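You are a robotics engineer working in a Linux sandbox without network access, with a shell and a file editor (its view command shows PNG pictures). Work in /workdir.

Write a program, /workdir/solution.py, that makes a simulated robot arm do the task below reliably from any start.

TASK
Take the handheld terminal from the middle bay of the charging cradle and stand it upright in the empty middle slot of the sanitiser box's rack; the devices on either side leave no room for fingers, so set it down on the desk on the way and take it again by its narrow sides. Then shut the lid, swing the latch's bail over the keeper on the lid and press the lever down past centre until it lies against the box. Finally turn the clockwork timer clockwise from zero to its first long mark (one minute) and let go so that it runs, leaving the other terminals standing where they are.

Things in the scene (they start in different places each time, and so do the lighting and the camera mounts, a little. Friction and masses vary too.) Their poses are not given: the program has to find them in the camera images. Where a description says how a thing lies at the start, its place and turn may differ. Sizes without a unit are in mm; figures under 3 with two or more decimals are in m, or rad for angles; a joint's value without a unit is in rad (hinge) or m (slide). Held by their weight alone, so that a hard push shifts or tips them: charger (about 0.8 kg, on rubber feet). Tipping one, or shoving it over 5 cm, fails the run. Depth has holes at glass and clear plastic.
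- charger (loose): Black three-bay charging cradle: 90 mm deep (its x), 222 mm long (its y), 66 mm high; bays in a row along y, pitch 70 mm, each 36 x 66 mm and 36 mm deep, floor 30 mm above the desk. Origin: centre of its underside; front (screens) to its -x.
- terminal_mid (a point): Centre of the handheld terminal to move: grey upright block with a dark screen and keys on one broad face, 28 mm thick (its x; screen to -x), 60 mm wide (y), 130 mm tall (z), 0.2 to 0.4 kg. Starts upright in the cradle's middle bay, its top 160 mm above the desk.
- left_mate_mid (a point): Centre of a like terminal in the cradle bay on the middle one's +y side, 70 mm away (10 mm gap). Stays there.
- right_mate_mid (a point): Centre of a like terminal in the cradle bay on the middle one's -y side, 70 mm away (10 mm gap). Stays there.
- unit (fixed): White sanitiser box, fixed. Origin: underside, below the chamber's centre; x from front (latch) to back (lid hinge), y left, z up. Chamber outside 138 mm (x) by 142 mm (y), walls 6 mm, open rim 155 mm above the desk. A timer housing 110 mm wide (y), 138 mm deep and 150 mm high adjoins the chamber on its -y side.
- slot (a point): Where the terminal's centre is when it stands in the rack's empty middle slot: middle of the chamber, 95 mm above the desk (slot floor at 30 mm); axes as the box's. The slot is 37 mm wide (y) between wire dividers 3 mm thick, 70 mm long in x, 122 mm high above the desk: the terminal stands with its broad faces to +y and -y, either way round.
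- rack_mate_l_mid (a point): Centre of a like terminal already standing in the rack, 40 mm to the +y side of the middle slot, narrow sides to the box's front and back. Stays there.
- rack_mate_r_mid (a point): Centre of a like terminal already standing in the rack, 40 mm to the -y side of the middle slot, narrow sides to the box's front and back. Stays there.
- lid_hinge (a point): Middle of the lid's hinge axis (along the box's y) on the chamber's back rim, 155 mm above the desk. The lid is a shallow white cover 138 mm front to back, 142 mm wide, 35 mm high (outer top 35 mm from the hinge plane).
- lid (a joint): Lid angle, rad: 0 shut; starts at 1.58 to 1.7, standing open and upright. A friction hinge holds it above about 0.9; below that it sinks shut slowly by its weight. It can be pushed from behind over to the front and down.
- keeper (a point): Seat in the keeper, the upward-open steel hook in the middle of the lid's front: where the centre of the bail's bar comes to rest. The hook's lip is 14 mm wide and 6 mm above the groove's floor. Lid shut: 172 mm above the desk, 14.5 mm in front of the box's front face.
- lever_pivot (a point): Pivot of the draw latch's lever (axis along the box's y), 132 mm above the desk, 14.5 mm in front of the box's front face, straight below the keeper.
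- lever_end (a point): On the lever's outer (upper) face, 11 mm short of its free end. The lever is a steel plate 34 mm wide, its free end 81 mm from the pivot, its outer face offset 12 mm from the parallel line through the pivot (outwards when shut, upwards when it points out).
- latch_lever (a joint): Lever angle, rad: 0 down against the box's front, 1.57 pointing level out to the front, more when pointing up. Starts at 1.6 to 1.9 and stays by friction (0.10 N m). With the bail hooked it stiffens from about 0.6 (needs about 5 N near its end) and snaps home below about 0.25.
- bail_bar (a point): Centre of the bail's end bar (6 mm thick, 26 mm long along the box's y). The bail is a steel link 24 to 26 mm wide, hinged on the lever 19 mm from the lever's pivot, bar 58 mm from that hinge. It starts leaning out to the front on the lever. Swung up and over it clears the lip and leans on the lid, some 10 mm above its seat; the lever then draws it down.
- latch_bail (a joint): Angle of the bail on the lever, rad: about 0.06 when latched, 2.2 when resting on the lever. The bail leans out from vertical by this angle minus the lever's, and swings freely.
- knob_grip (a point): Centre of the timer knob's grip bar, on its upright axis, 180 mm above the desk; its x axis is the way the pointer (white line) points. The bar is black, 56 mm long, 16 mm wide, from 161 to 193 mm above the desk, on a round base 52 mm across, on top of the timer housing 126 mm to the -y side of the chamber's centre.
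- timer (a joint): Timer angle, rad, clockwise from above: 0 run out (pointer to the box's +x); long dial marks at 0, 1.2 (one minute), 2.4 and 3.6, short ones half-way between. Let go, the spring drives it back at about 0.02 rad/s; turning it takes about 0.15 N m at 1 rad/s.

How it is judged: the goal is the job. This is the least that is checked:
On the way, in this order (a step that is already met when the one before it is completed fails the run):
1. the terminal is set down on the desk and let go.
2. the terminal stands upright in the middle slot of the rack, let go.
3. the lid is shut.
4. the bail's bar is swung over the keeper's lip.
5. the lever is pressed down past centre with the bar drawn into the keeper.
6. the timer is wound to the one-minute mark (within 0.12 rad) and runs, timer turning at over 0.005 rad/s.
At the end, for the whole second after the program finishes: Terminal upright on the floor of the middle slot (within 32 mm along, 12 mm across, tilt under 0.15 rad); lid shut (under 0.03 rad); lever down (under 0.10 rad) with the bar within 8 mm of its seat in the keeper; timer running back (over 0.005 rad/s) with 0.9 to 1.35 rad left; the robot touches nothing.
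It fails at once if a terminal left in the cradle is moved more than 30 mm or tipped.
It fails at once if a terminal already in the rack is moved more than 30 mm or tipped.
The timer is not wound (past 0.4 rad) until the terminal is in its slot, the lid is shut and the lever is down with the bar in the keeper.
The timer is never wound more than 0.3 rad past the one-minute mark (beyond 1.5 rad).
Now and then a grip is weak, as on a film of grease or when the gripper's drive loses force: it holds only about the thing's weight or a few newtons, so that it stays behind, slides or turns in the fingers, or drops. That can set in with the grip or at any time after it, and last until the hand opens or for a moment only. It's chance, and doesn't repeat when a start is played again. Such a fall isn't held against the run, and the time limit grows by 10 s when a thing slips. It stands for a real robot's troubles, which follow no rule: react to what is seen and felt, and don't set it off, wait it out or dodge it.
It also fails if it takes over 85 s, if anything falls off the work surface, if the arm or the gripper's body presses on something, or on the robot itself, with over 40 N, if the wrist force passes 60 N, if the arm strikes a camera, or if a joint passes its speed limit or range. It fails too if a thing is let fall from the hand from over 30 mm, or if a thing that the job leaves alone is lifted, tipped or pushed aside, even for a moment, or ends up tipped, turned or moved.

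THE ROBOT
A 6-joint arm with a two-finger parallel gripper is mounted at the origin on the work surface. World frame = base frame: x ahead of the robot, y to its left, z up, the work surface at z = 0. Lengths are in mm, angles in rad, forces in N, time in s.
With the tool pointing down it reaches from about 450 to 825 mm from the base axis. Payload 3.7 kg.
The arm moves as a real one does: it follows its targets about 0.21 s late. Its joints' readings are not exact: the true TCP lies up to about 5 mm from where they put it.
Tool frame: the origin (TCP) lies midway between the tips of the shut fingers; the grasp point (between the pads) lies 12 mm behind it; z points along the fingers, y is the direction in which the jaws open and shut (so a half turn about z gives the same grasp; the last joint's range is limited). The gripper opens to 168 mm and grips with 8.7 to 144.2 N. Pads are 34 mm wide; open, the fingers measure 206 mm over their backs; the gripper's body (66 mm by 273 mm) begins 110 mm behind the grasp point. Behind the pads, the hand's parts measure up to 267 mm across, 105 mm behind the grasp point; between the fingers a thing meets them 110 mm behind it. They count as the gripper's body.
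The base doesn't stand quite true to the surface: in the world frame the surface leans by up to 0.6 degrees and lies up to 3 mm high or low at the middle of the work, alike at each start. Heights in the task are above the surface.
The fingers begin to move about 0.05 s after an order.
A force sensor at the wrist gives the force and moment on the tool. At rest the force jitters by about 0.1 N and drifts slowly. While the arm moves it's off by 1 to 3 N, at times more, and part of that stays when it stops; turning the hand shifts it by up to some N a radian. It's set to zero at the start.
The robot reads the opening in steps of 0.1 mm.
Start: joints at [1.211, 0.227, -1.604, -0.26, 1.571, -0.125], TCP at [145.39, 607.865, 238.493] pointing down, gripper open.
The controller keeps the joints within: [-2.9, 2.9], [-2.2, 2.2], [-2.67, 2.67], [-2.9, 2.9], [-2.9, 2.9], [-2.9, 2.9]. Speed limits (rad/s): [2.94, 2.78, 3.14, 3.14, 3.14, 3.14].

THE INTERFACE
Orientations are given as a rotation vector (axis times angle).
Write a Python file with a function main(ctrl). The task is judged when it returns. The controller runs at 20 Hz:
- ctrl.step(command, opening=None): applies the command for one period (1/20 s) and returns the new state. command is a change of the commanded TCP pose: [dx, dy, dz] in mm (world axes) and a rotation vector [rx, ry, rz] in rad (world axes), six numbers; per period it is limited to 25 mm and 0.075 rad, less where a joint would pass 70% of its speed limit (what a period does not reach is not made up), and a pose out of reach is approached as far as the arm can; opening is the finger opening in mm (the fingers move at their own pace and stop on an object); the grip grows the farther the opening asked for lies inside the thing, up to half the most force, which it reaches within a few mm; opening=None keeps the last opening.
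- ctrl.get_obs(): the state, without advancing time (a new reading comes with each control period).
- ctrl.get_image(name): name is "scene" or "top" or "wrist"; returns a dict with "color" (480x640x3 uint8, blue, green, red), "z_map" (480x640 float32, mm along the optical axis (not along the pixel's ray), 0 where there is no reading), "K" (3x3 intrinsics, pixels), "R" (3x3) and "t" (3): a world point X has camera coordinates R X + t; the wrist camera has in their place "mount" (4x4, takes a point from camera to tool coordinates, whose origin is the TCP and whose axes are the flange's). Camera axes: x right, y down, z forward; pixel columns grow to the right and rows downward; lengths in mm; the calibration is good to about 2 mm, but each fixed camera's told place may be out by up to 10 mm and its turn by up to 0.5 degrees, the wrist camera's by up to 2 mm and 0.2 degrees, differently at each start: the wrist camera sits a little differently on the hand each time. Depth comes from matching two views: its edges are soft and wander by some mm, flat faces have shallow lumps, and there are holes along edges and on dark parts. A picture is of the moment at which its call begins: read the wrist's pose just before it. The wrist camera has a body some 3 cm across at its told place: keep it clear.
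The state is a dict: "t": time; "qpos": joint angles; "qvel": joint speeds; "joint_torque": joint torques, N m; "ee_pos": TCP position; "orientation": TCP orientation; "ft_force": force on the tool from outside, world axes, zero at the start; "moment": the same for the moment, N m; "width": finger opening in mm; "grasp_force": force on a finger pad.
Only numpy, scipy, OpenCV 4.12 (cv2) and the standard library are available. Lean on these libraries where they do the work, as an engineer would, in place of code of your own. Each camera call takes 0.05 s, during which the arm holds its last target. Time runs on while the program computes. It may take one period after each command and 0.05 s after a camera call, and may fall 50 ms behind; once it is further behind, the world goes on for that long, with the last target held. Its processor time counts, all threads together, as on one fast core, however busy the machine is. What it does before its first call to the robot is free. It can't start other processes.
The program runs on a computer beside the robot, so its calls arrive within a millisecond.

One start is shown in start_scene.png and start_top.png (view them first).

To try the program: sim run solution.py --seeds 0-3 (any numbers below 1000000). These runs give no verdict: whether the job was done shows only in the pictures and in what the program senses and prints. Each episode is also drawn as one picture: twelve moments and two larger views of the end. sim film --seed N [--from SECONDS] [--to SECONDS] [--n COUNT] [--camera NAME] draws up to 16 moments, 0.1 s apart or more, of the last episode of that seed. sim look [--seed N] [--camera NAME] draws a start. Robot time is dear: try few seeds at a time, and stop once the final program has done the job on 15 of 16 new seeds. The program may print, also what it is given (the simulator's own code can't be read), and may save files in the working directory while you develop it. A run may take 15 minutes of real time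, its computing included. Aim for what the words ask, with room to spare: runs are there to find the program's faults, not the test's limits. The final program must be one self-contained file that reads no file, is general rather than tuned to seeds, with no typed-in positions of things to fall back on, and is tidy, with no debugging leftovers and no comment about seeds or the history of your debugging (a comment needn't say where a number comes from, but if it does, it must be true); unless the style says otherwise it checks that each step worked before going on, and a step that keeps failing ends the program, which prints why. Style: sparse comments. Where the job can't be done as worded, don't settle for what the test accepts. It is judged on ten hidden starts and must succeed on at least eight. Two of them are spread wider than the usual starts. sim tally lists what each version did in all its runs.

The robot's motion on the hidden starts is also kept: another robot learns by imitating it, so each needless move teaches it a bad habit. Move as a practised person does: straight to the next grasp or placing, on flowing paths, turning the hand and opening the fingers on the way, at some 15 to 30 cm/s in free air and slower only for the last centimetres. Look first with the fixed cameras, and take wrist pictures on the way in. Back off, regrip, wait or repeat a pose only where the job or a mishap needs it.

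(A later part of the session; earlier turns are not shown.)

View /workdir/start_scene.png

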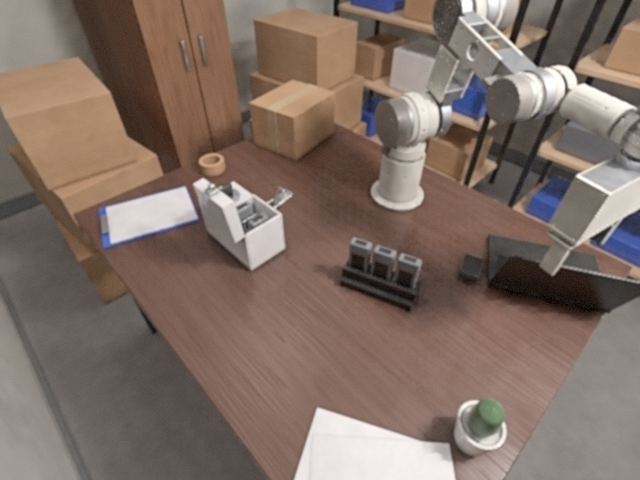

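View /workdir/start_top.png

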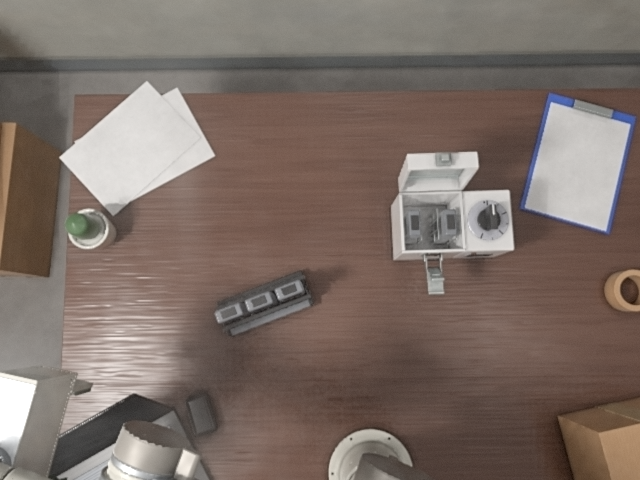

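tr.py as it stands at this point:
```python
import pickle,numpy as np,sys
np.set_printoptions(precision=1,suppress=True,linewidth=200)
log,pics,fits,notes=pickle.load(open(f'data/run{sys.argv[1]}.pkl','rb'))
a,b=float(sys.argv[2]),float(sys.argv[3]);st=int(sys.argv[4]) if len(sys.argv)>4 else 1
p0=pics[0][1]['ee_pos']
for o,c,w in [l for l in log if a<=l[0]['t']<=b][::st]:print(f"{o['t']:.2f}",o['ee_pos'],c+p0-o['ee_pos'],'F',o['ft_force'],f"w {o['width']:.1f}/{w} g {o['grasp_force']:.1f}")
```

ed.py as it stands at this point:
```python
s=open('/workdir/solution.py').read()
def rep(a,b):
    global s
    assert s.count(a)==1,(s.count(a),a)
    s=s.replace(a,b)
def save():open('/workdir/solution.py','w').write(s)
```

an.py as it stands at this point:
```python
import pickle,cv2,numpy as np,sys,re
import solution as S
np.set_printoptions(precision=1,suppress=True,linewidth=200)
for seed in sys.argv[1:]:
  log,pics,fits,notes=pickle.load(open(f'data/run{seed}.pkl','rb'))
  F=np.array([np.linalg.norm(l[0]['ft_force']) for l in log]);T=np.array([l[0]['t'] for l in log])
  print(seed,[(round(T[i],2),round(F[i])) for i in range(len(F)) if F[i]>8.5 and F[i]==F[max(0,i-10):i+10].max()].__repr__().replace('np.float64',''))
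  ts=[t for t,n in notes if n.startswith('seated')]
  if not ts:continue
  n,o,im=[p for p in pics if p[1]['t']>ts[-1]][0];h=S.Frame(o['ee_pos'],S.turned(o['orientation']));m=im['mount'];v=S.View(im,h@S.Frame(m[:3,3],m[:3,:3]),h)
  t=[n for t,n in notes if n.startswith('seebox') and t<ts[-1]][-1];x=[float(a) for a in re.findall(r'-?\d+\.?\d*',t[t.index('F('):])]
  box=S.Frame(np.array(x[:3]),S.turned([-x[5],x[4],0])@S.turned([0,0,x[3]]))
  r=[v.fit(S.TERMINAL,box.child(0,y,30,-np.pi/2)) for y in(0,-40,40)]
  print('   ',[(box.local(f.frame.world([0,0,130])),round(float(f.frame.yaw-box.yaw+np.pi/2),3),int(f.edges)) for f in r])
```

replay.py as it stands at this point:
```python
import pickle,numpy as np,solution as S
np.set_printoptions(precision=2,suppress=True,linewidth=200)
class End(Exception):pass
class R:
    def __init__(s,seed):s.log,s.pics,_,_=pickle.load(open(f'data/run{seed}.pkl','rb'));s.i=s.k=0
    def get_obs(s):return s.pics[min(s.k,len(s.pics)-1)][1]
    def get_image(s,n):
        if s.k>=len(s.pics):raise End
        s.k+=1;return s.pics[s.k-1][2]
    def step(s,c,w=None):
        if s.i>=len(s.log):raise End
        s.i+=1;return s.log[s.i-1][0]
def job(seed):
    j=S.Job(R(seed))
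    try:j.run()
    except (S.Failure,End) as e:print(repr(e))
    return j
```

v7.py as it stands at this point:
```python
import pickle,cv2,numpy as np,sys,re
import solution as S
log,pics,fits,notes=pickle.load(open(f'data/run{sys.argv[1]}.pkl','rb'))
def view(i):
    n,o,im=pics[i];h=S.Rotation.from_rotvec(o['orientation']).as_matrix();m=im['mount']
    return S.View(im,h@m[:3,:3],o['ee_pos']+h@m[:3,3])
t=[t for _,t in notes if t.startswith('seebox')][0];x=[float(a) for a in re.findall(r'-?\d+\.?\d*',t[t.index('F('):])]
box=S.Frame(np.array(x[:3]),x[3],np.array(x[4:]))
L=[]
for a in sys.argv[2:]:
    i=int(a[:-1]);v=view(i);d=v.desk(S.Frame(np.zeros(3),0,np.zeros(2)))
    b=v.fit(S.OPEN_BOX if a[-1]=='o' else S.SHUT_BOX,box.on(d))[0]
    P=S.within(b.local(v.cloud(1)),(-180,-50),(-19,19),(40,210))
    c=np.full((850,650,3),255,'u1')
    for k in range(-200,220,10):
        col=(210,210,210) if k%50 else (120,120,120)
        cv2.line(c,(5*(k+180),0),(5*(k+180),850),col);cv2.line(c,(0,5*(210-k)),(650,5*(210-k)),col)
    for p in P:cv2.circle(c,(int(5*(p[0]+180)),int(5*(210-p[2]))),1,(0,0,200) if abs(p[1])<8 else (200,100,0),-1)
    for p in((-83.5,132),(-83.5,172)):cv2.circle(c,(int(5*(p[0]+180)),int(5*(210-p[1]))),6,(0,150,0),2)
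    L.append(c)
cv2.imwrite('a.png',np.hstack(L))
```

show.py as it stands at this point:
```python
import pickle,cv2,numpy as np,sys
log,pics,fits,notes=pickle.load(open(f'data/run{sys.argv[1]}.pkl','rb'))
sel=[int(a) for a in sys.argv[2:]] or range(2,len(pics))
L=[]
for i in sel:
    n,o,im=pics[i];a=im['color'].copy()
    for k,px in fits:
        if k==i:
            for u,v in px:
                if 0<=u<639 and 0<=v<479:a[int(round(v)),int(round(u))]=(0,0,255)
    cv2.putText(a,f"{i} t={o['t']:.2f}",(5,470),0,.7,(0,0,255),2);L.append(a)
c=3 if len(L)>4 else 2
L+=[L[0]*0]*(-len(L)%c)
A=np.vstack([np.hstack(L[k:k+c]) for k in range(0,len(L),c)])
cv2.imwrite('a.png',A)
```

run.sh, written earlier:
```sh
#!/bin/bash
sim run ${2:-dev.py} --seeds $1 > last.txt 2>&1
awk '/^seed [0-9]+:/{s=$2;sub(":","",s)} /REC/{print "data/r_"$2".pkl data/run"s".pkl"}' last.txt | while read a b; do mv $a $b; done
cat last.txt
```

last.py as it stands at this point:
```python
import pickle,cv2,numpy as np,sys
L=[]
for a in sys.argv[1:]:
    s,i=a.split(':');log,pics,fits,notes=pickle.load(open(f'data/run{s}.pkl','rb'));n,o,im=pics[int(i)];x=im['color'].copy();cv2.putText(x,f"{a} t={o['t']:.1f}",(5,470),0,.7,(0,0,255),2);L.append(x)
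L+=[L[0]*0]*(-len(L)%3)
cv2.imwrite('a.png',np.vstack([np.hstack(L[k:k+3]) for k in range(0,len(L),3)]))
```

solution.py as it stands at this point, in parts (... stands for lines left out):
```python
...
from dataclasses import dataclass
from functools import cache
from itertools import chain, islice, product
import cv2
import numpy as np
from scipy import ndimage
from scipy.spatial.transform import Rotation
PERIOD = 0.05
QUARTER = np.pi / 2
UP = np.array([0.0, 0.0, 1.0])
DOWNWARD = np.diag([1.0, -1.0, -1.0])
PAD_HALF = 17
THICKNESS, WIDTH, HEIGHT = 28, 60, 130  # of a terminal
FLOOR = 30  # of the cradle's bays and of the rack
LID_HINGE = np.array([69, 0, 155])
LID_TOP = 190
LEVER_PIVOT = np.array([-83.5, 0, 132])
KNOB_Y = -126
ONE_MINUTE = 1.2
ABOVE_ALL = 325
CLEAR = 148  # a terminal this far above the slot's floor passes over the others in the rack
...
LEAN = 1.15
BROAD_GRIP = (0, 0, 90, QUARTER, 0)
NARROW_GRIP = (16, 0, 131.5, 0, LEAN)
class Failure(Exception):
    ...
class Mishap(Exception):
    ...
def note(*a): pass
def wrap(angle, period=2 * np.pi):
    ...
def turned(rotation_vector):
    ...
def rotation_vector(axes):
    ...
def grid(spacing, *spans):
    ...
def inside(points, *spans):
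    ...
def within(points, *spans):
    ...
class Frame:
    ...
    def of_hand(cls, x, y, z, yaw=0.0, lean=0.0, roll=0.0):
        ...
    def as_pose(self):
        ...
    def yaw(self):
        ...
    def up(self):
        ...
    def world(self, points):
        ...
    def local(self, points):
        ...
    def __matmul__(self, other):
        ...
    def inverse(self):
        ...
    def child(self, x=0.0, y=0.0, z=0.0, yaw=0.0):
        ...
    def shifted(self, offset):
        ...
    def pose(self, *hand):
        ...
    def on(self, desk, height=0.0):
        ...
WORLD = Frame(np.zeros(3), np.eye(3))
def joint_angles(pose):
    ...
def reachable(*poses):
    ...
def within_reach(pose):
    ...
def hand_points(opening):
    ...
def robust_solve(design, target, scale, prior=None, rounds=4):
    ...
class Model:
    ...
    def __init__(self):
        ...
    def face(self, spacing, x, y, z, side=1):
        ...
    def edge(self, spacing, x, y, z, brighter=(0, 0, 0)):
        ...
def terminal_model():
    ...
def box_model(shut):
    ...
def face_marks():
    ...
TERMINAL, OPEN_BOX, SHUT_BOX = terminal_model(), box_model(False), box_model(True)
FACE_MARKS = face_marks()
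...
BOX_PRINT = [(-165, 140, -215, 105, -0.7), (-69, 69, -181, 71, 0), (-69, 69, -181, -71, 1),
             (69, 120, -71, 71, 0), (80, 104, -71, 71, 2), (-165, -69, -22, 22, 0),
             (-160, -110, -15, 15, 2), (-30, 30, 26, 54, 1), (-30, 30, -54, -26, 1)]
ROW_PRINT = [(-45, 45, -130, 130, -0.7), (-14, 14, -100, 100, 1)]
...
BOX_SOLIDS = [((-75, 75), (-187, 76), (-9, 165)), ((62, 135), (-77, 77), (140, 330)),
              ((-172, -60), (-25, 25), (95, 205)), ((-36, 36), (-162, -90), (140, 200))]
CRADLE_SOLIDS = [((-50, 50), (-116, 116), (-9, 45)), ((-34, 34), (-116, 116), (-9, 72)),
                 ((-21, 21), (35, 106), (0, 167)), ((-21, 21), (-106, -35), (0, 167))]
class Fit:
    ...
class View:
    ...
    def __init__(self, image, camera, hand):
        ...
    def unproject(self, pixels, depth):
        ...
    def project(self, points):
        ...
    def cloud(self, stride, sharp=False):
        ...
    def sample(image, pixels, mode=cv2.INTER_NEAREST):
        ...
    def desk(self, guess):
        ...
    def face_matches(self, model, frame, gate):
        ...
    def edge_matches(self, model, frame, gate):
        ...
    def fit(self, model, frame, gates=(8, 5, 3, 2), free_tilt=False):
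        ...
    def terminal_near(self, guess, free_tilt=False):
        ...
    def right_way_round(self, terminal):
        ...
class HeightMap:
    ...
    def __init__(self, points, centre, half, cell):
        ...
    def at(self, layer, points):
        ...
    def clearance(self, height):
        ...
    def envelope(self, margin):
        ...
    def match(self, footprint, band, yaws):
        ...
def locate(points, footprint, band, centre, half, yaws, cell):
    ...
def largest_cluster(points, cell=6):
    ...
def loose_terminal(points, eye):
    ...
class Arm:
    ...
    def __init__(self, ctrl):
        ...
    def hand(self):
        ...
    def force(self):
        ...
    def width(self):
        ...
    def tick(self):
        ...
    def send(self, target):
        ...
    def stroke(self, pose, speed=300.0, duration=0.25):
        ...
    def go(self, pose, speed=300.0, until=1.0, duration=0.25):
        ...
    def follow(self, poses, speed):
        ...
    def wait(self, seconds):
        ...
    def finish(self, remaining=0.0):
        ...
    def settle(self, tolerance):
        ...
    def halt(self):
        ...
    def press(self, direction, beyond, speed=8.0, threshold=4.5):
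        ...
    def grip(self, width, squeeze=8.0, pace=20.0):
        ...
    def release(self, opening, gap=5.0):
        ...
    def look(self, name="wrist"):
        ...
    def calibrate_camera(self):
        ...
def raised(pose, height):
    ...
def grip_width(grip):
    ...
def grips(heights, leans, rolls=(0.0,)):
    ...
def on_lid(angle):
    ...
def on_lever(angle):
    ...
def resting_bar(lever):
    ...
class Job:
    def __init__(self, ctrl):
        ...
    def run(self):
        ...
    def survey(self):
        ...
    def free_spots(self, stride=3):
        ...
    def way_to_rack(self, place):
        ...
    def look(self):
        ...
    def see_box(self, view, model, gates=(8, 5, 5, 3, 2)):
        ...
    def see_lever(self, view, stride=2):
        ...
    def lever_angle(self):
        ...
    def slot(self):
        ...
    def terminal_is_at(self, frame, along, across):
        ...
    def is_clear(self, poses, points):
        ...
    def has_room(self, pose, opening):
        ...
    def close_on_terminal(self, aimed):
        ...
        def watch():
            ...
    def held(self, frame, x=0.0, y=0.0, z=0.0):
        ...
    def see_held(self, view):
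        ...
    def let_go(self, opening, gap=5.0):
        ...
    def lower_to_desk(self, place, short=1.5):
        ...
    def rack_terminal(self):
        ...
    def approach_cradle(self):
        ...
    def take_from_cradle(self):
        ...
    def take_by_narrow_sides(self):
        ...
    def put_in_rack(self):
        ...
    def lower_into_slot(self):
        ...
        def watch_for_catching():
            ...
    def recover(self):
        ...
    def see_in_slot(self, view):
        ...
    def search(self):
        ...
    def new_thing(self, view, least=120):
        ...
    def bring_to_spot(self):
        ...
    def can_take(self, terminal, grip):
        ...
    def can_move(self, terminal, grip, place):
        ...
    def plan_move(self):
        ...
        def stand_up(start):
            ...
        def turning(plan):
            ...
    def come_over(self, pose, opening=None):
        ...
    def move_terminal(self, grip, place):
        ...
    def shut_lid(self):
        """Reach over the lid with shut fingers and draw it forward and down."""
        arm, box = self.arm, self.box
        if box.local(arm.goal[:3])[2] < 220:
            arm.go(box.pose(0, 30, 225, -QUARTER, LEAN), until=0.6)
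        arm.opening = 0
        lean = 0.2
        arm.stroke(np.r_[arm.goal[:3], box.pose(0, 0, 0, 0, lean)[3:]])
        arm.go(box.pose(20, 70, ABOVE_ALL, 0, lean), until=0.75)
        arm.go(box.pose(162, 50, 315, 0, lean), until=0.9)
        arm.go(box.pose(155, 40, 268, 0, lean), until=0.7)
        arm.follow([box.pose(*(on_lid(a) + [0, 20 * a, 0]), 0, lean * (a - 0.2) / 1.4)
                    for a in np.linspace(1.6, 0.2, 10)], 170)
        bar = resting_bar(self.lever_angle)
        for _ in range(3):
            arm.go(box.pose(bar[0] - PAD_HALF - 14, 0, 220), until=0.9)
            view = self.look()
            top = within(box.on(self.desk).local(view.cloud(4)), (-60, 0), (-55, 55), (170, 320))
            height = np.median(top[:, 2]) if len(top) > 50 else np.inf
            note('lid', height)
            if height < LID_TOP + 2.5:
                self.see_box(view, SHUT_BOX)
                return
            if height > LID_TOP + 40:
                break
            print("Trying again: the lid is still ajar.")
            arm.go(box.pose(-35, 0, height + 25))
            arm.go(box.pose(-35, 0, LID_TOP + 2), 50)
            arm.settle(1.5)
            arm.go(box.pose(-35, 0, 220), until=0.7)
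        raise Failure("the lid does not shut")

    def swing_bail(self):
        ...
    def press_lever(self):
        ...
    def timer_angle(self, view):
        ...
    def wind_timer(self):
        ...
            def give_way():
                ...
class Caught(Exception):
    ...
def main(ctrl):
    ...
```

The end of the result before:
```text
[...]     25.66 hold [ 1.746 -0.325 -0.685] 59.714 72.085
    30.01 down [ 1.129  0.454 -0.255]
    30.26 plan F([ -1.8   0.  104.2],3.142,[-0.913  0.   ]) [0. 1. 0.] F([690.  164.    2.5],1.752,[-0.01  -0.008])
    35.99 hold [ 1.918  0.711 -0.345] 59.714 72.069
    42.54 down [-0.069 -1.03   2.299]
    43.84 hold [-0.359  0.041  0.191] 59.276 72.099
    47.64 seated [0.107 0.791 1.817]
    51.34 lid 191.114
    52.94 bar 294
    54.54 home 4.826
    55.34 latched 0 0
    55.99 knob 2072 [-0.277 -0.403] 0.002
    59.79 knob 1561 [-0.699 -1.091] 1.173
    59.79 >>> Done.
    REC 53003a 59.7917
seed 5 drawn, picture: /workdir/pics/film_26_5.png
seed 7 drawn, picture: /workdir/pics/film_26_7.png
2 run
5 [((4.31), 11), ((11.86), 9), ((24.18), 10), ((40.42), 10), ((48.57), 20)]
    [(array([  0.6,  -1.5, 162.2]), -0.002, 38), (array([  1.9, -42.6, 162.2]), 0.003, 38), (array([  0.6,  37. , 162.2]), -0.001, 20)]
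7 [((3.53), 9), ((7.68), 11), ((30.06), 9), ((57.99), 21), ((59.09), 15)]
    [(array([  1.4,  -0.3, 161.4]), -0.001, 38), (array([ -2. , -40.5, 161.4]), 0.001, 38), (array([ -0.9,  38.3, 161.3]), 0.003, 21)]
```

```bash
cd /workdir; python3 tr.py 7 57.2 59.3 2; python3 - <<'E'
from ed import *
rep('''            top = within(box.on(self.desk).local(view.cloud(4)), (-60, 0), (-55, 55), (170, 320))
            height = np.median(top[:, 2]) if len(top) > 50 else np.inf
''','''            points = box.on(self.desk).local(view.cloud(3))
            top = within(points, (-60, 0), (-55, 55), (170, 320))
            housing = within(points, (-64, -48), (-175, -85), (144, 156))
            height = np.median(top[:, 2]) if len(top) > 50 else np.inf
            if len(housing) > 20:
                height -= np.median(housing[:, 2]) - 150
''')
rep("height < LID_TOP + 2.5","height < LID_TOP + 2")
save()
E
cat > sp.py <<'E'
import pickle,numpy as np,sys,cv2
from scipy.spatial.transform import Rotation as R
L=[]
for s in sys.argv[1:]:
    log,pics,fits,notes=pickle.load(open(f'data/run{s}.pkl','rb'))
    t=np.array([l[0]['t'] for l in log]);P=np.array([l[0]['ee_pos'] for l in log]);r=R.from_rotvec([l[0]['orientation'] for l in log])
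    v=np.linalg.norm(np.diff(P,axis=0),axis=1)/np.diff(t);w=(r[1:]*r[:-1].inv()).magnitude()/np.diff(t)
    c=np.full((420,1900,3),255,'u1');X=lambda t:(t*60+10).astype(int)
    for k in range(32):cv2.line(c,(k*60+10,0),(k*60+10,400),(225,225,225));cv2.putText(c,str(k),(k*60+5,415),0,.4,(0,0,0))
    for k in range(0,401,100):cv2.line(c,(0,400-k),(1900,400-k),(200,200,200))
    for y,col in((v,(0,0,0)),(w*100,(255,0,0)),([l[0]['width'] for l in log[1:]],(0,160,0)),([np.linalg.norm(l[0]['ft_force'])*5 for l in log[1:]],(0,0,255))):
        cv2.polylines(c,[np.c_[X(t[1:]),400-np.array(y)].astype('i4')],False,col,1,16)
    L.append(c)
cv2.imwrite('a.png',np.vstack(L))
E
echo '{}' > cfg.json; ./run.sh 8-11 | grep -v ' term \|seebox\|lever'; python3 an.py 8 9 10 11; python3 sp.py 8 9 10 11
```

View /workdir/a.png

```text
57.24 [ 573.2 -228.1  172.5] [-0.2 -0.2 -1. ] F [-0.1 -0.8  0.1] w 20.6/18.0 g 0.0
57.34 [ 573.2 -228.1  172.3] [-0.2 -0.2 -0.8] F [ 0.  -0.5  0. ] w 17.4/15.0 g 0.0
57.44 [ 573.1 -228.4  172.3] [-0.1  0.1 -0.8] F [ 0.  -1.5  0.6] w 15.9/15 g 38.6
57.54 [ 573.1 -228.4  172.3] [-0.1  0.1 -0.8] F [-0.4 -1.5  1.2] w 15.9/15 g 38.6
57.64 [ 573.1 -228.4  172.3] [-0.1  0.1 -0.8] F [-0.2 -2.1  0.9] w 15.9/15 g 38.6
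57.74 [ 573.1 -228.4  172.3] [-0.1  0.1 -0.7] F [-2.8 -1.4  4. ] w 15.9/15 g 38.6
57.84 [ 573.1 -228.5  172.3] [-0.1  0.2 -0.7] F [-6.  -0.1  8.8] w 15.9/15 g 38.6
57.94 [ 573.2 -228.6  172.2] [-0.2  0.3 -0.7] F [-9.5  2.3 15.1] w 15.9/15 g 38.6
58.04 [ 573.1 -228.6  172.2] [-0.3  0.3 -0.7] F [-11.3   3.5  15.5] w 15.9/15 g 38.6
58.14 [ 573.1 -228.7  172.2] [-0.4  0.4 -0.7] F [-9.6  3.4 14.3] w 15.9/15 g 38.6
58.24 [ 573.  -228.7  172.2] [-0.4  0.4 -0.7] F [-9.1  1.3 13.9] w 15.9/15 g 38.7
58.34 [ 572.9 -228.8  172.2] [-0.4  0.5 -0.7] F [-7.6  1.3 12.3] w 15.9/15 g 38.7
58.44 [ 572.9 -228.8  172.2] [-0.4  0.5 -0.7] F [-6.6  0.9 12. ] w 15.9/15 g 38.7
58.54 [ 572.8 -228.9  172.2] [-0.3  0.5 -0.7] F [-7.   0.1 12.3] w 15.9/15 g 38.7
58.64 [ 572.7 -228.9  172.2] [-0.3  0.6 -0.7] F [-6.7 -0.8 11.6] w 15.9/15 g 38.7
58.74 [ 572.7 -228.9  172.2] [-0.3  0.6 -0.7] F [-7.3 -0.1 12.4] w 15.9/15 g 38.8
58.84 [ 572.7 -228.9  172.2] [-0.3  0.6 -0.7] F [-7.4 -0.3 12. ] w 15.9/15 g 38.8
58.94 [ 572.6 -228.9  172.2] [-0.3  0.6 -0.7] F [-7.8  0.6 11.9] w 15.9/15 g 38.8
59.04 [ 572.6 -228.9  172.2] [-0.3  0.6 -0.7] F [-7.9  0.5 12.2] w 15.9/15 g 38.8
59.14 [ 572.5 -228.9  172. ] [-0.2  0.6 -0.5] F [-0.8 -0.9  1. ] w 19.3/38 g 0.0
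59.24 [ 572.4 -228.6  171.8] [-0.1  0.3  1.5] F [-0.6 -0.6  0.1] w 32.6/38 g 0.0
seed 8: ran (28.57 s, 0.23 s of it while the program computed)
  peaks (forces smoothed over 0.04 s; joint_speed as a share of its limit): {'wrist_N': 19.75, 'joint_speed': 0.56}
  printed:
    0.00 survey F([574.4 -99.7   0. ],0.109,[0. 0.]) F([498. 176.   0.],0.100,[0. 0.]) F([636. 268.   0.],-1.162,[0. 0.])
    4.53 hold [0.906 0.409 2.125] 27.740 71.932
    4.72 WEAK 29.489494264125824
    7.58 down [0.001 1.237 2.426]
    10.68 hold [-0.043  0.278  1.127] 59.276 72.082
    15.03 seated [0.563 0.708 0.907]
    18.73 lid 189.893
    20.38 bar 209
    21.98 home 5.793
    22.77 latched 0 0
    23.43 knob 1894 [-0.617  1.147] 0.041
    27.23 knob 1556 [-0.385  1.02 ] 1.193
    27.23 >>> Done.
    REC 439758 27.225
seed 9: ran (15.84 s, 0.14 s of it while the program computed)
  peaks (forces smoothed over 0.04 s; joint_speed as a share of its limit): {'wrist_N': 50.98, 'joint_speed': 0.58}
  printed:
    0.00 survey F([ 603.1 -155.7    0. ],0.111,[0. 0.]) F([608. 252.   0.],0.150,[0. 0.]) F([492.  -2.   0.],-2.060,[0. 0.])
    4.79 hold [0.302 0.26  0.854] 27.740 72.008
    9.09 down [-0.311  0.645 -0.225]
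    12.19 hold [-0.271  0.242  1.39 ] 59.130 72.107
    14.14 >>> Trying again: the terminal caught on the rack.
    14.19 >>> Trying again: the hand ran into something.
    14.54 >>> Stopped: the hand is blocked while it carries the terminal.
    REC 77f3b1 14.5417
seed 10: ran (28.66 s, 0.11 s of it while the program computed)
  peaks (forces smoothed over 0.04 s; joint_speed as a share of its limit): {'wrist_N': 18.98, 'joint_speed': 0.57}
  printed:
    0.00 survey F([ 596.7 -164.1    0. ],-0.144,[0. 0.]) F([536. 206.   0.],0.250,[0. 0.]) F([726. 124.   0.],-1.414,[0. 0.])
    4.46 hold [0.85  0.357 1.874] 27.740 72.111
    8.01 down [-0.295  0.617  0.8  ]
    11.16 hold [-0.043  0.206  1.266] 59.276 72.103
    15.16 seated [0.267 0.639 0.964]
    18.86 lid 190.113
    20.41 bar 289
    22.01 home 4.909
    22.81 latched 0 0
    23.46 knob 1930 [-0.231 -0.28 ] 0.016
    27.31 knob 1482 [ 0.353 -1.385] 1.233
    27.31 >>> Done.
    REC 918a28 27.3083
seed 11: ran (26.56 s, 0.16 s of it while the program computed)
  peaks (forces smoothed over 0.04 s; joint_speed as a share of its limit): {'wrist_N': 9.71, 'joint_speed': 0.59}
  printed:
    0.00 survey F([ 563.4 -141.     0. ],-0.224,[0. 0.]) F([566. 312.   0.],-0.142,[0. 0.]) F([402. 250.   0.],-1.494,[0. 0.])
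    4.31 hold [0.521 0.757 1.926] 27.740 71.891
    7.56 down [-0.474  0.829  0.38 ]
    10.66 hold [-0.442  0.327  1.465] 59.130 72.105
    15.31 seated [ 0.078  0.386 -0.301]
    19.01 lid 189.981
    20.71 bar 4
    20.71 >>> Trying again: the bar is not over the keeper.
    22.76 bar 0
    22.76 >>> Trying again: the bar is not over the keeper.
    24.81 bar 0
    24.81 >>> Trying again: the bar is not over the keeper.
    25.26 >>> Stopped: the bail does not stay over the keeper.
    REC 69834c 25.2583
seed 8 drawn, picture: /workdir/pics/film_30_8.png
seed 9 drawn, picture: /workdir/pics/film_30_9.png
seed 10 drawn, picture: /workdir/pics/film_30_10.png
seed 11 drawn, picture: /workdir/pics/film_30_11.png
4 run
8 [((4.62), 10), ((7.62), 12), ((17.32), 9), ((25.48), 21), ((26.52), 20)]
    [(array([  1.5,  -0.7, 161.1]), -0.005, 38), (array([ -0.5, -40.6, 161.2]), 0.015, 38), (array([  6.2,  38.8, 161.1]), 0.008, 23)]
9 [((9.09), 12), ((12.19), 9), ((14.24), 57)]
10 [((4.51), 12), ((8.01), 14), ((17.51), 9), ((25.41), 20)]
    [(array([  1.7,  -1.9, 159.7]), 0.006, 38), (array([  2. , -41.3, 160.1]), -0.001, 38), (array([ -0.3,  38.1, 159.7]), 0.0, 21)]
11 [((7.61), 12), ((10.66), 9), ((17.56), 14)]
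    [(array([ -0.2,  -1.1, 157.8]), -0.004, 38), (array([ -0.3, -40.1, 158.2]), -0.008, 38), (array([  4.6,  39.6, 158.1]), 0.003, 20)]
```

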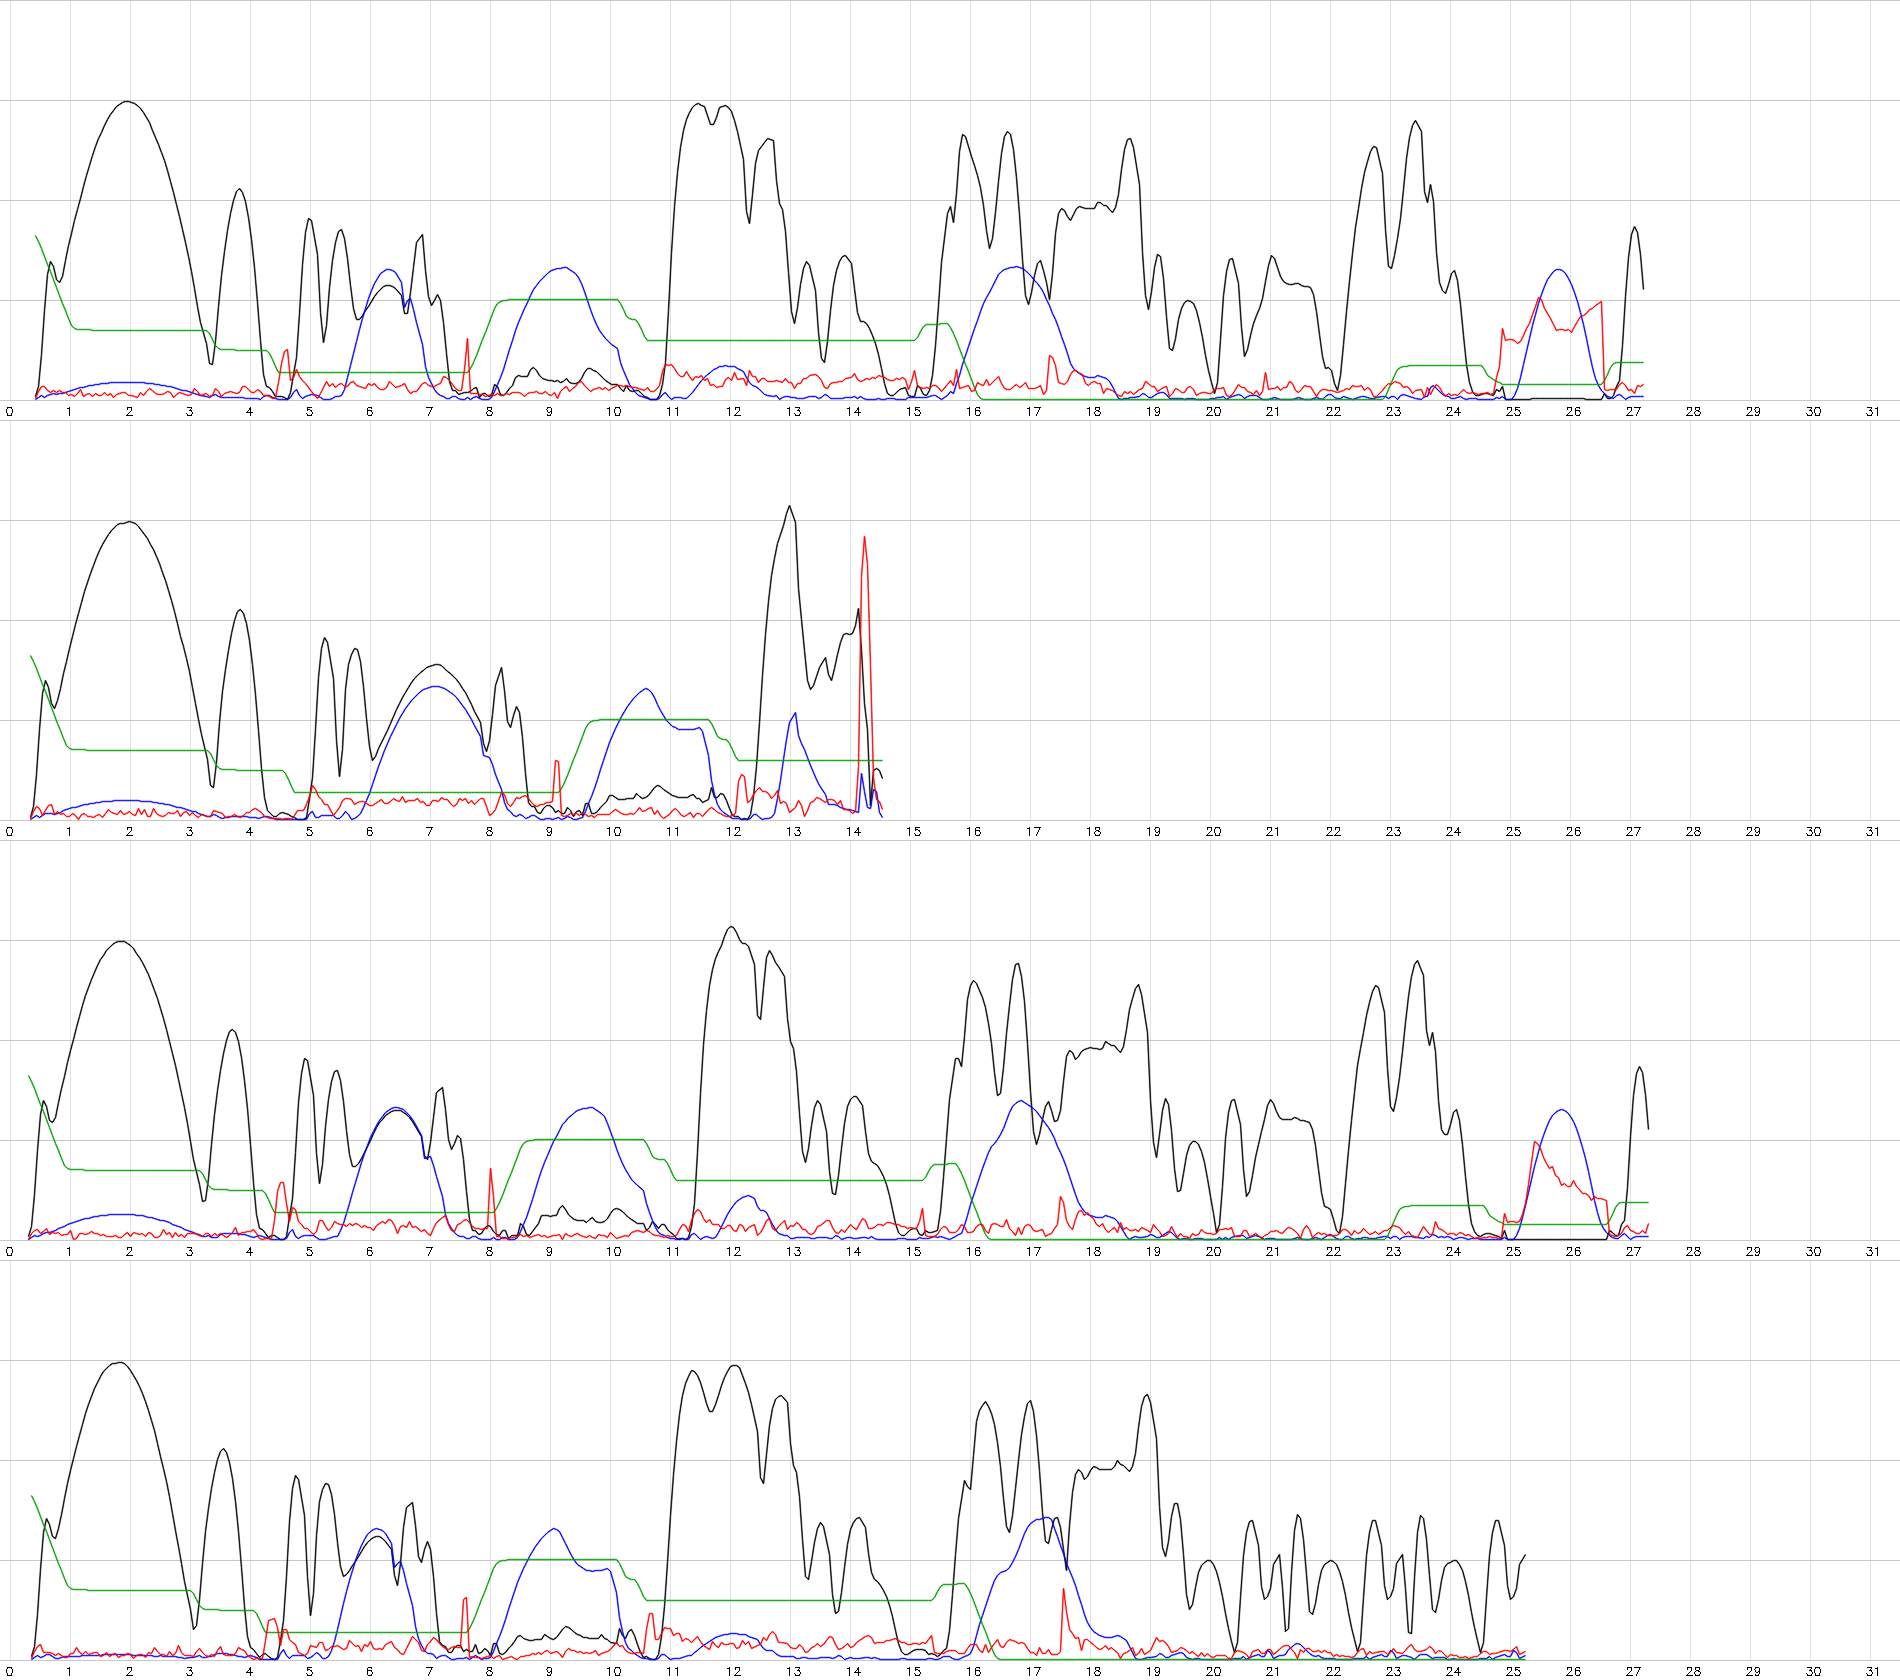

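```bash
cd /workdir; python3 last.py 11:-7 11:-6 11:-5 10:-4 9:-2 9:-1; mv a.png b.png; grep -A60 'seed 11:' last.txt | grep 'lever\|seebox'; python3 tr.py 9 13.2 14.3 2;  python3 tr.py 11 19 20.8 2; cat > v7.py <<'E'
from replay import *
import sys,cv2
L=[]
for a in sys.argv[1:]:
    seed,i=map(int,a.split(':'));r=R(seed);r.k=1;arm=S.Arm(r);arm.calibrate_camera();r.k=i%len(r.pics);v=arm.look()
    import re
    t=[t for _,t in pickle.load(open(f'data/run{seed}.pkl','rb'))[3] if t.startswith('seebox')][-1];x=[float(a) for a in re.findall(r'-?\d+\.?\d*',t[t.index('F('):])]
    b=v.fit(S.SHUT_BOX,S.WORLD.child(*x[:4]).on(v.desk(S.WORLD))).frame
    P=S.within(b.local(v.cloud(1)),(-180,-50),(-19,19),(40,210))
    c=np.full((550,650,3),255,'u1')
    for k in range(-200,220,10):
        col=(210,210,210) if k%50 else (120,120,120)
        cv2.line(c,(5*(k+180),0),(5*(k+180),850),col);cv2.line(c,(0,5*(210-k)),(650,5*(210-k)),col)
    for p in P:cv2.circle(c,(int(5*(p[0]+180)),int(5*(210-p[2]))),1,(0,0,200) if abs(p[1])<8 else (200,100,0),-1)
    L.append(c)
cv2.imwrite('a.png',np.hstack(L))
E
python3 v7.py 11:-6 11:-5 10:-4
```

View /workdir/b.png

View /workdir/a.png

```text
    0.00 lever 54 1.786
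    10.11 seebox [-11.918   1.653   0.451] 0.017 424 31 F([ 566.  -141.9    0.5],-0.207,[-0.014 -0.011])
    10.11 lever 24 1.617
    12.36 seebox [3.744 1.963 0.567] 0.007 298 79 F([ 570.1 -140.8    1.1],-0.199,[-0.017 -0.009])
    15.81 lever 125 1.636
    19.01 seebox [-2.179 -2.58   0.196] -0.004 293 80 F([ 567.4 -142.9    1.2],-0.204,[-0.01  -0.003])
    21.06 seebox [-6.05   1.673  0.027] 0.058 169 36 F([ 561.9 -140.     1.2],-0.146,[-0.011 -0.003])
    23.11 seebox [ 0.289 -0.405 -0.043] -0.003 158 41 F([ 562.1 -140.5    1.2],-0.149,[-0.01  -0.003])
    25.16 seebox [-0.098  0.169  0.151] 0.001 161 37 F([ 562.  -140.3    1.3],-0.148,[-0.01  -0.003])
13.24 [542.6 -38.  303.6] [ 19.2 -18.7   6.6] F [-0.5 -0.1 -0.6] w 59.1/52.0 g 72.1
13.34 [553.5 -44.9 307.3] [ 15.1 -25.9   3.8] F [-1.1  0.3 -3.3] w 59.1/52.0 g 72.1
13.44 [562.4 -55.4 309.1] [ 11.6 -32.2   2.5] F [-1.9  1.9 -3.7] w 59.1/52.0 g 72.1
13.59 [572.5 -77.  311.1] [  6.2 -29.3   1. ] F [-0.  -0.3 -3.5] w 59.1/52.0 g 72.1
13.69 [576.2 -90.7 311.7] [  6.6 -35.1   0.6] F [-1.5  0.5 -3.7] w 59.1/52.0 g 72.1
13.79 [ 581.3 -105.6  312.7] [  5.5 -38.7  -2.7] F [-0.5  1.  -3. ] w 59.1/52.0 g 72.1
13.89 [ 585.8 -123.2  313. ] [  4.6 -37.6 -11.2] F [-1.1 -0.2 -1.8] w 59.1/52.0 g 72.1
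13.99 [ 590.1 -141.1  310.3] [  3.5 -33.1 -26.3] F [-1.   0.4 -1.5] w 59.1/52.0 g 72.1
14.09 [ 594.  -157.2  301.2] [  1.1 -22.2 -37.9] F [-1.7 -0.1 -0.1] w 59.1/52.0 g 72.1
14.19 [ 596.9 -172.6  292.7] [ -1.6  -0.7 -17.7] F [-3.  -3.1 48.4] w 59.1/52.0 g 72.2
14.29 [ 597.4 -179.4  286.2] [-0.5  6.8  6.5] F [  4.2 -10.8  49.8] w 59.4/52.0 g 72.2
19.01 [ 454.6 -117.8  219.2] [-43.8   6.5  -0.8] F [-1.7  0.7 -0.3] w 0.4/0 g 0.0
19.16 [ 425.3 -113.2  222.4] [-20.2   3.  -17.2] F [-2.6  1.4  2.2] w 0.4/0 g 0.0
19.26 [ 415.4 -111.8  219.4] [-10.5   1.6 -30.7] F [-2.4  0.4  2.6] w 0.4/0 g 0.0
19.36 [ 410.4 -110.8  207.4] [ -5.6   0.7 -32.6] F [-1.2 -0.2  1. ] w 0.4/0 g 0.0
19.46 [ 407.6 -110.2  192. ] [ -0.4  -0.4 -21.3] F [-1.6  0.6 -0.9] w 0.4/0 g 0.0
19.56 [ 406.4 -109.9  179.8] [ 7.2 -2.1 -7.9] F [-1.5  0.2 -1.8] w 0.4/0 g 0.0
19.66 [ 409.2 -110.5  175.1] [13.6 -3.4 -1.6] F [-0.8  0.1 -0.9] w 0.4/0 g 0.0
19.76 [ 415.3 -111.9  174.3] [17.9 -4.1  1. ] F [-0.5  0.4 -0.9] w 0.4/0 g 0.0
19.86 [ 424.1 -113.9  175.4] [19.4 -4.3  1.7] F [-1.2  0.2 -0.8] w 0.4/0 g 0.1
19.96 [ 433.7 -115.8  176.5] [18.8 -4.2  2.2] F [-1.2  0.1 -0.3] w 0.4/0 g 0.1
20.06 [ 443.2 -117.7  177.7] [15.5 -3.6  2.1] F [-0.4 -0.3  0.1] w 0.4/0 g 0.0
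20.16 [ 451.3 -119.4  178.8] [ 9.5 -2.4  1.5] F [ 0.8  0.2 -0.2] w 0.4/0 g 0.0
20.26 [ 456.6 -120.5  179.4] [ 4.2 -1.3  0.8] F [0.4 0.4 0.8] w 0.4/0 g 0.0
20.36 [ 459. -121.  180.] [-4.7  0.6  0.7] F [0.3 0.2 0.2] w 0.4/0 g 0.0
20.46 [ 458.5 -120.9  180.8] [-19.2   3.6   0.9] F [ 1.8 -0.1  0.5] w 0.4/0 g 0.0
20.56 [ 450.4 -118.8  180.6] [-27.8   4.9   2.2] F [ 0.8  0.6 -1. ] w 0.4/0 g 0.0
20.66 [ 437.4 -116.2  182.1] [-26.6   4.8   1.5] F [ 0.1 -0.  -0.4] w 0.4/0 g 0.0
```

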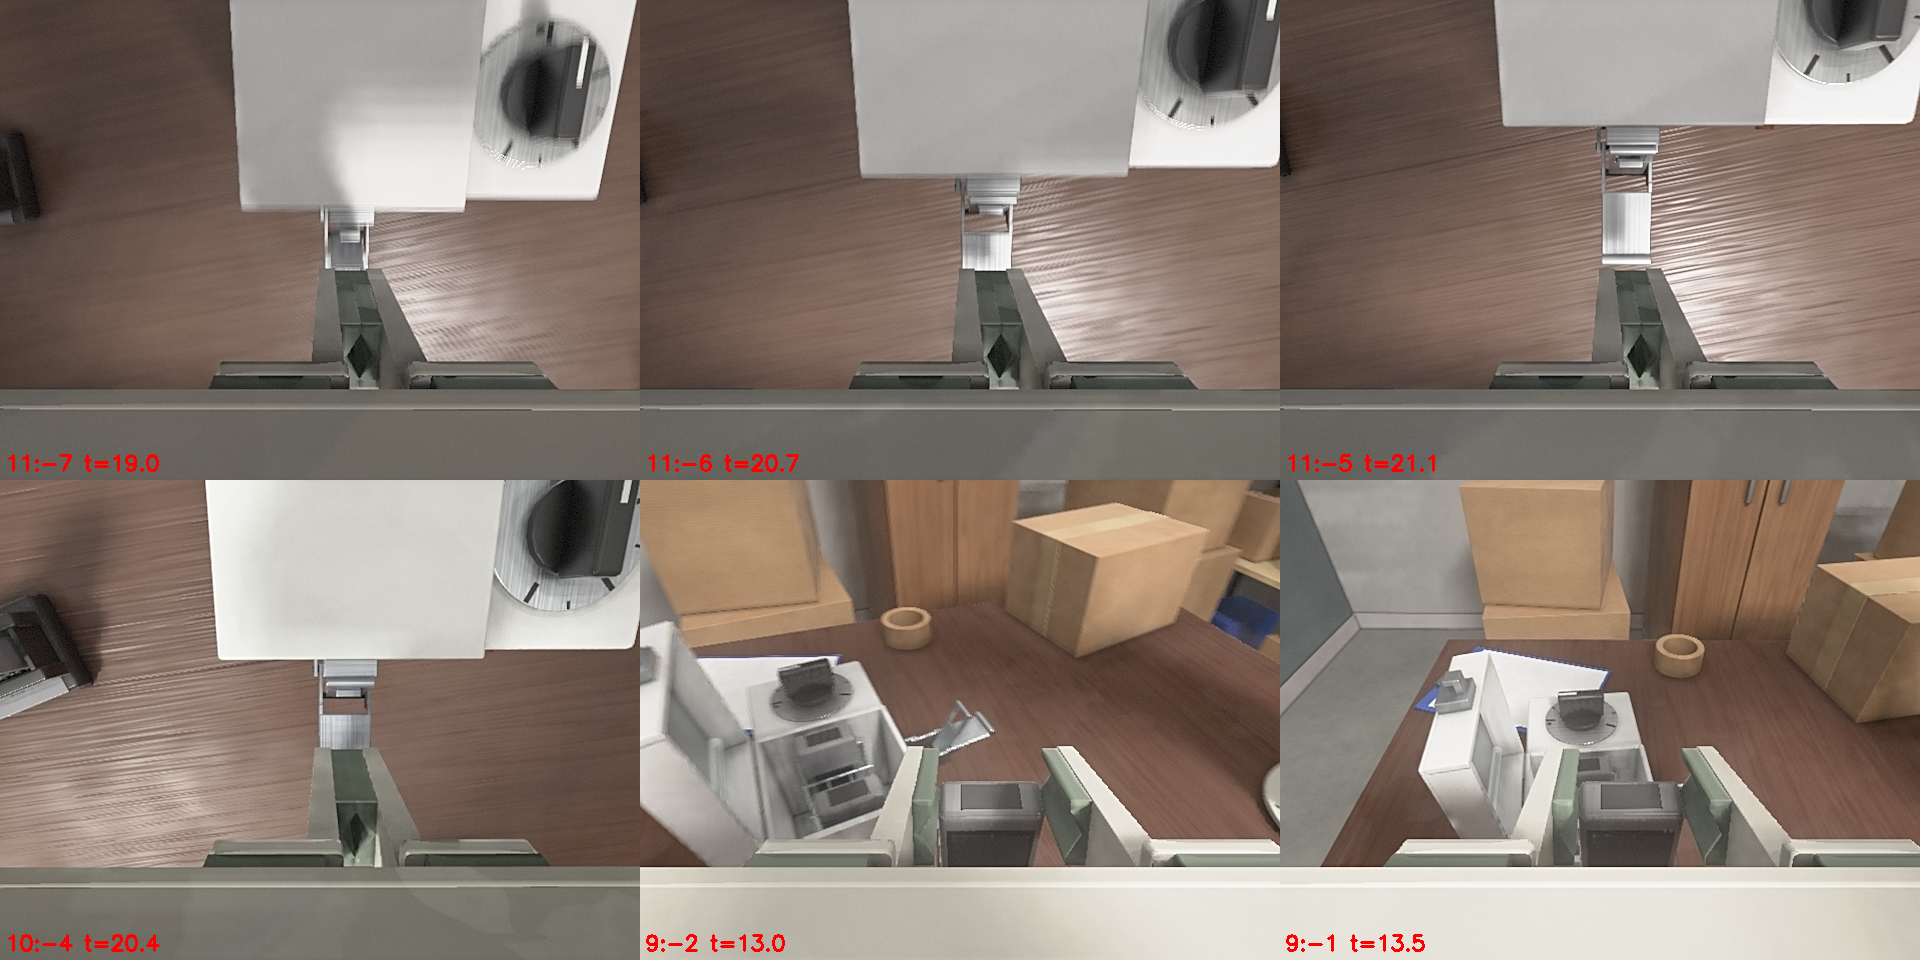

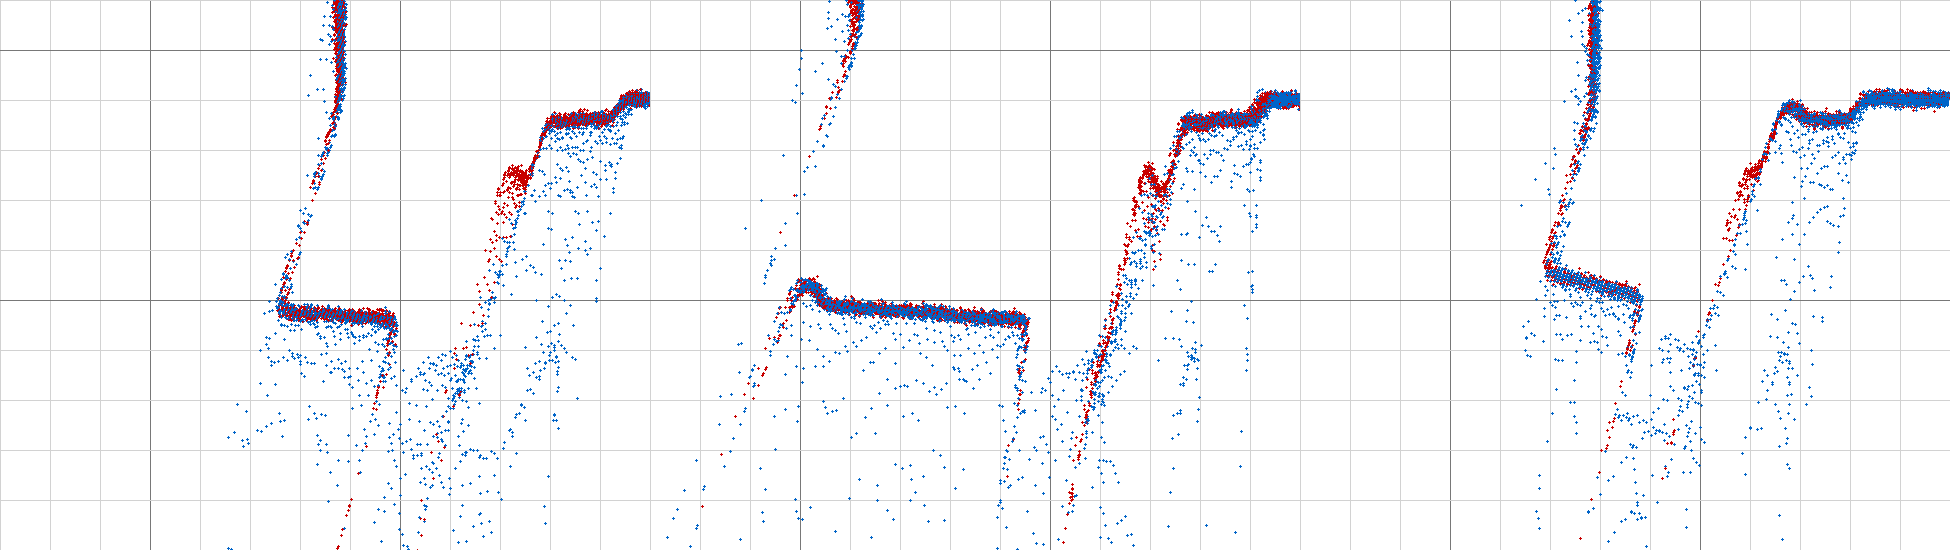

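```bash
cd /workdir; python3 show.py 11 0 6 7 12; python3 - <<'E'
import pickle
for s in (11,):
    log,pics,fits,notes=pickle.load(open(f'/workdir/data/run{s}.pkl','rb'));print([(i,round(p[1]['t'],2)) for i,p in enumerate(pics)])
E
```

View /workdir/a.png

```text
[(0, 0.0), (1, 0.05), (2, 2.91), (3, 4.81), (4, 6.26), (5, 6.61), (6, 10.01), (7, 12.36), (8, 12.86), (9, 13.56), (10, 14.16), (11, 15.81), (12, 19.01), (13, 20.71), (14, 21.06), (15, 22.76), (16, 23.11), (17, 24.81), (18, 25.16)]
```

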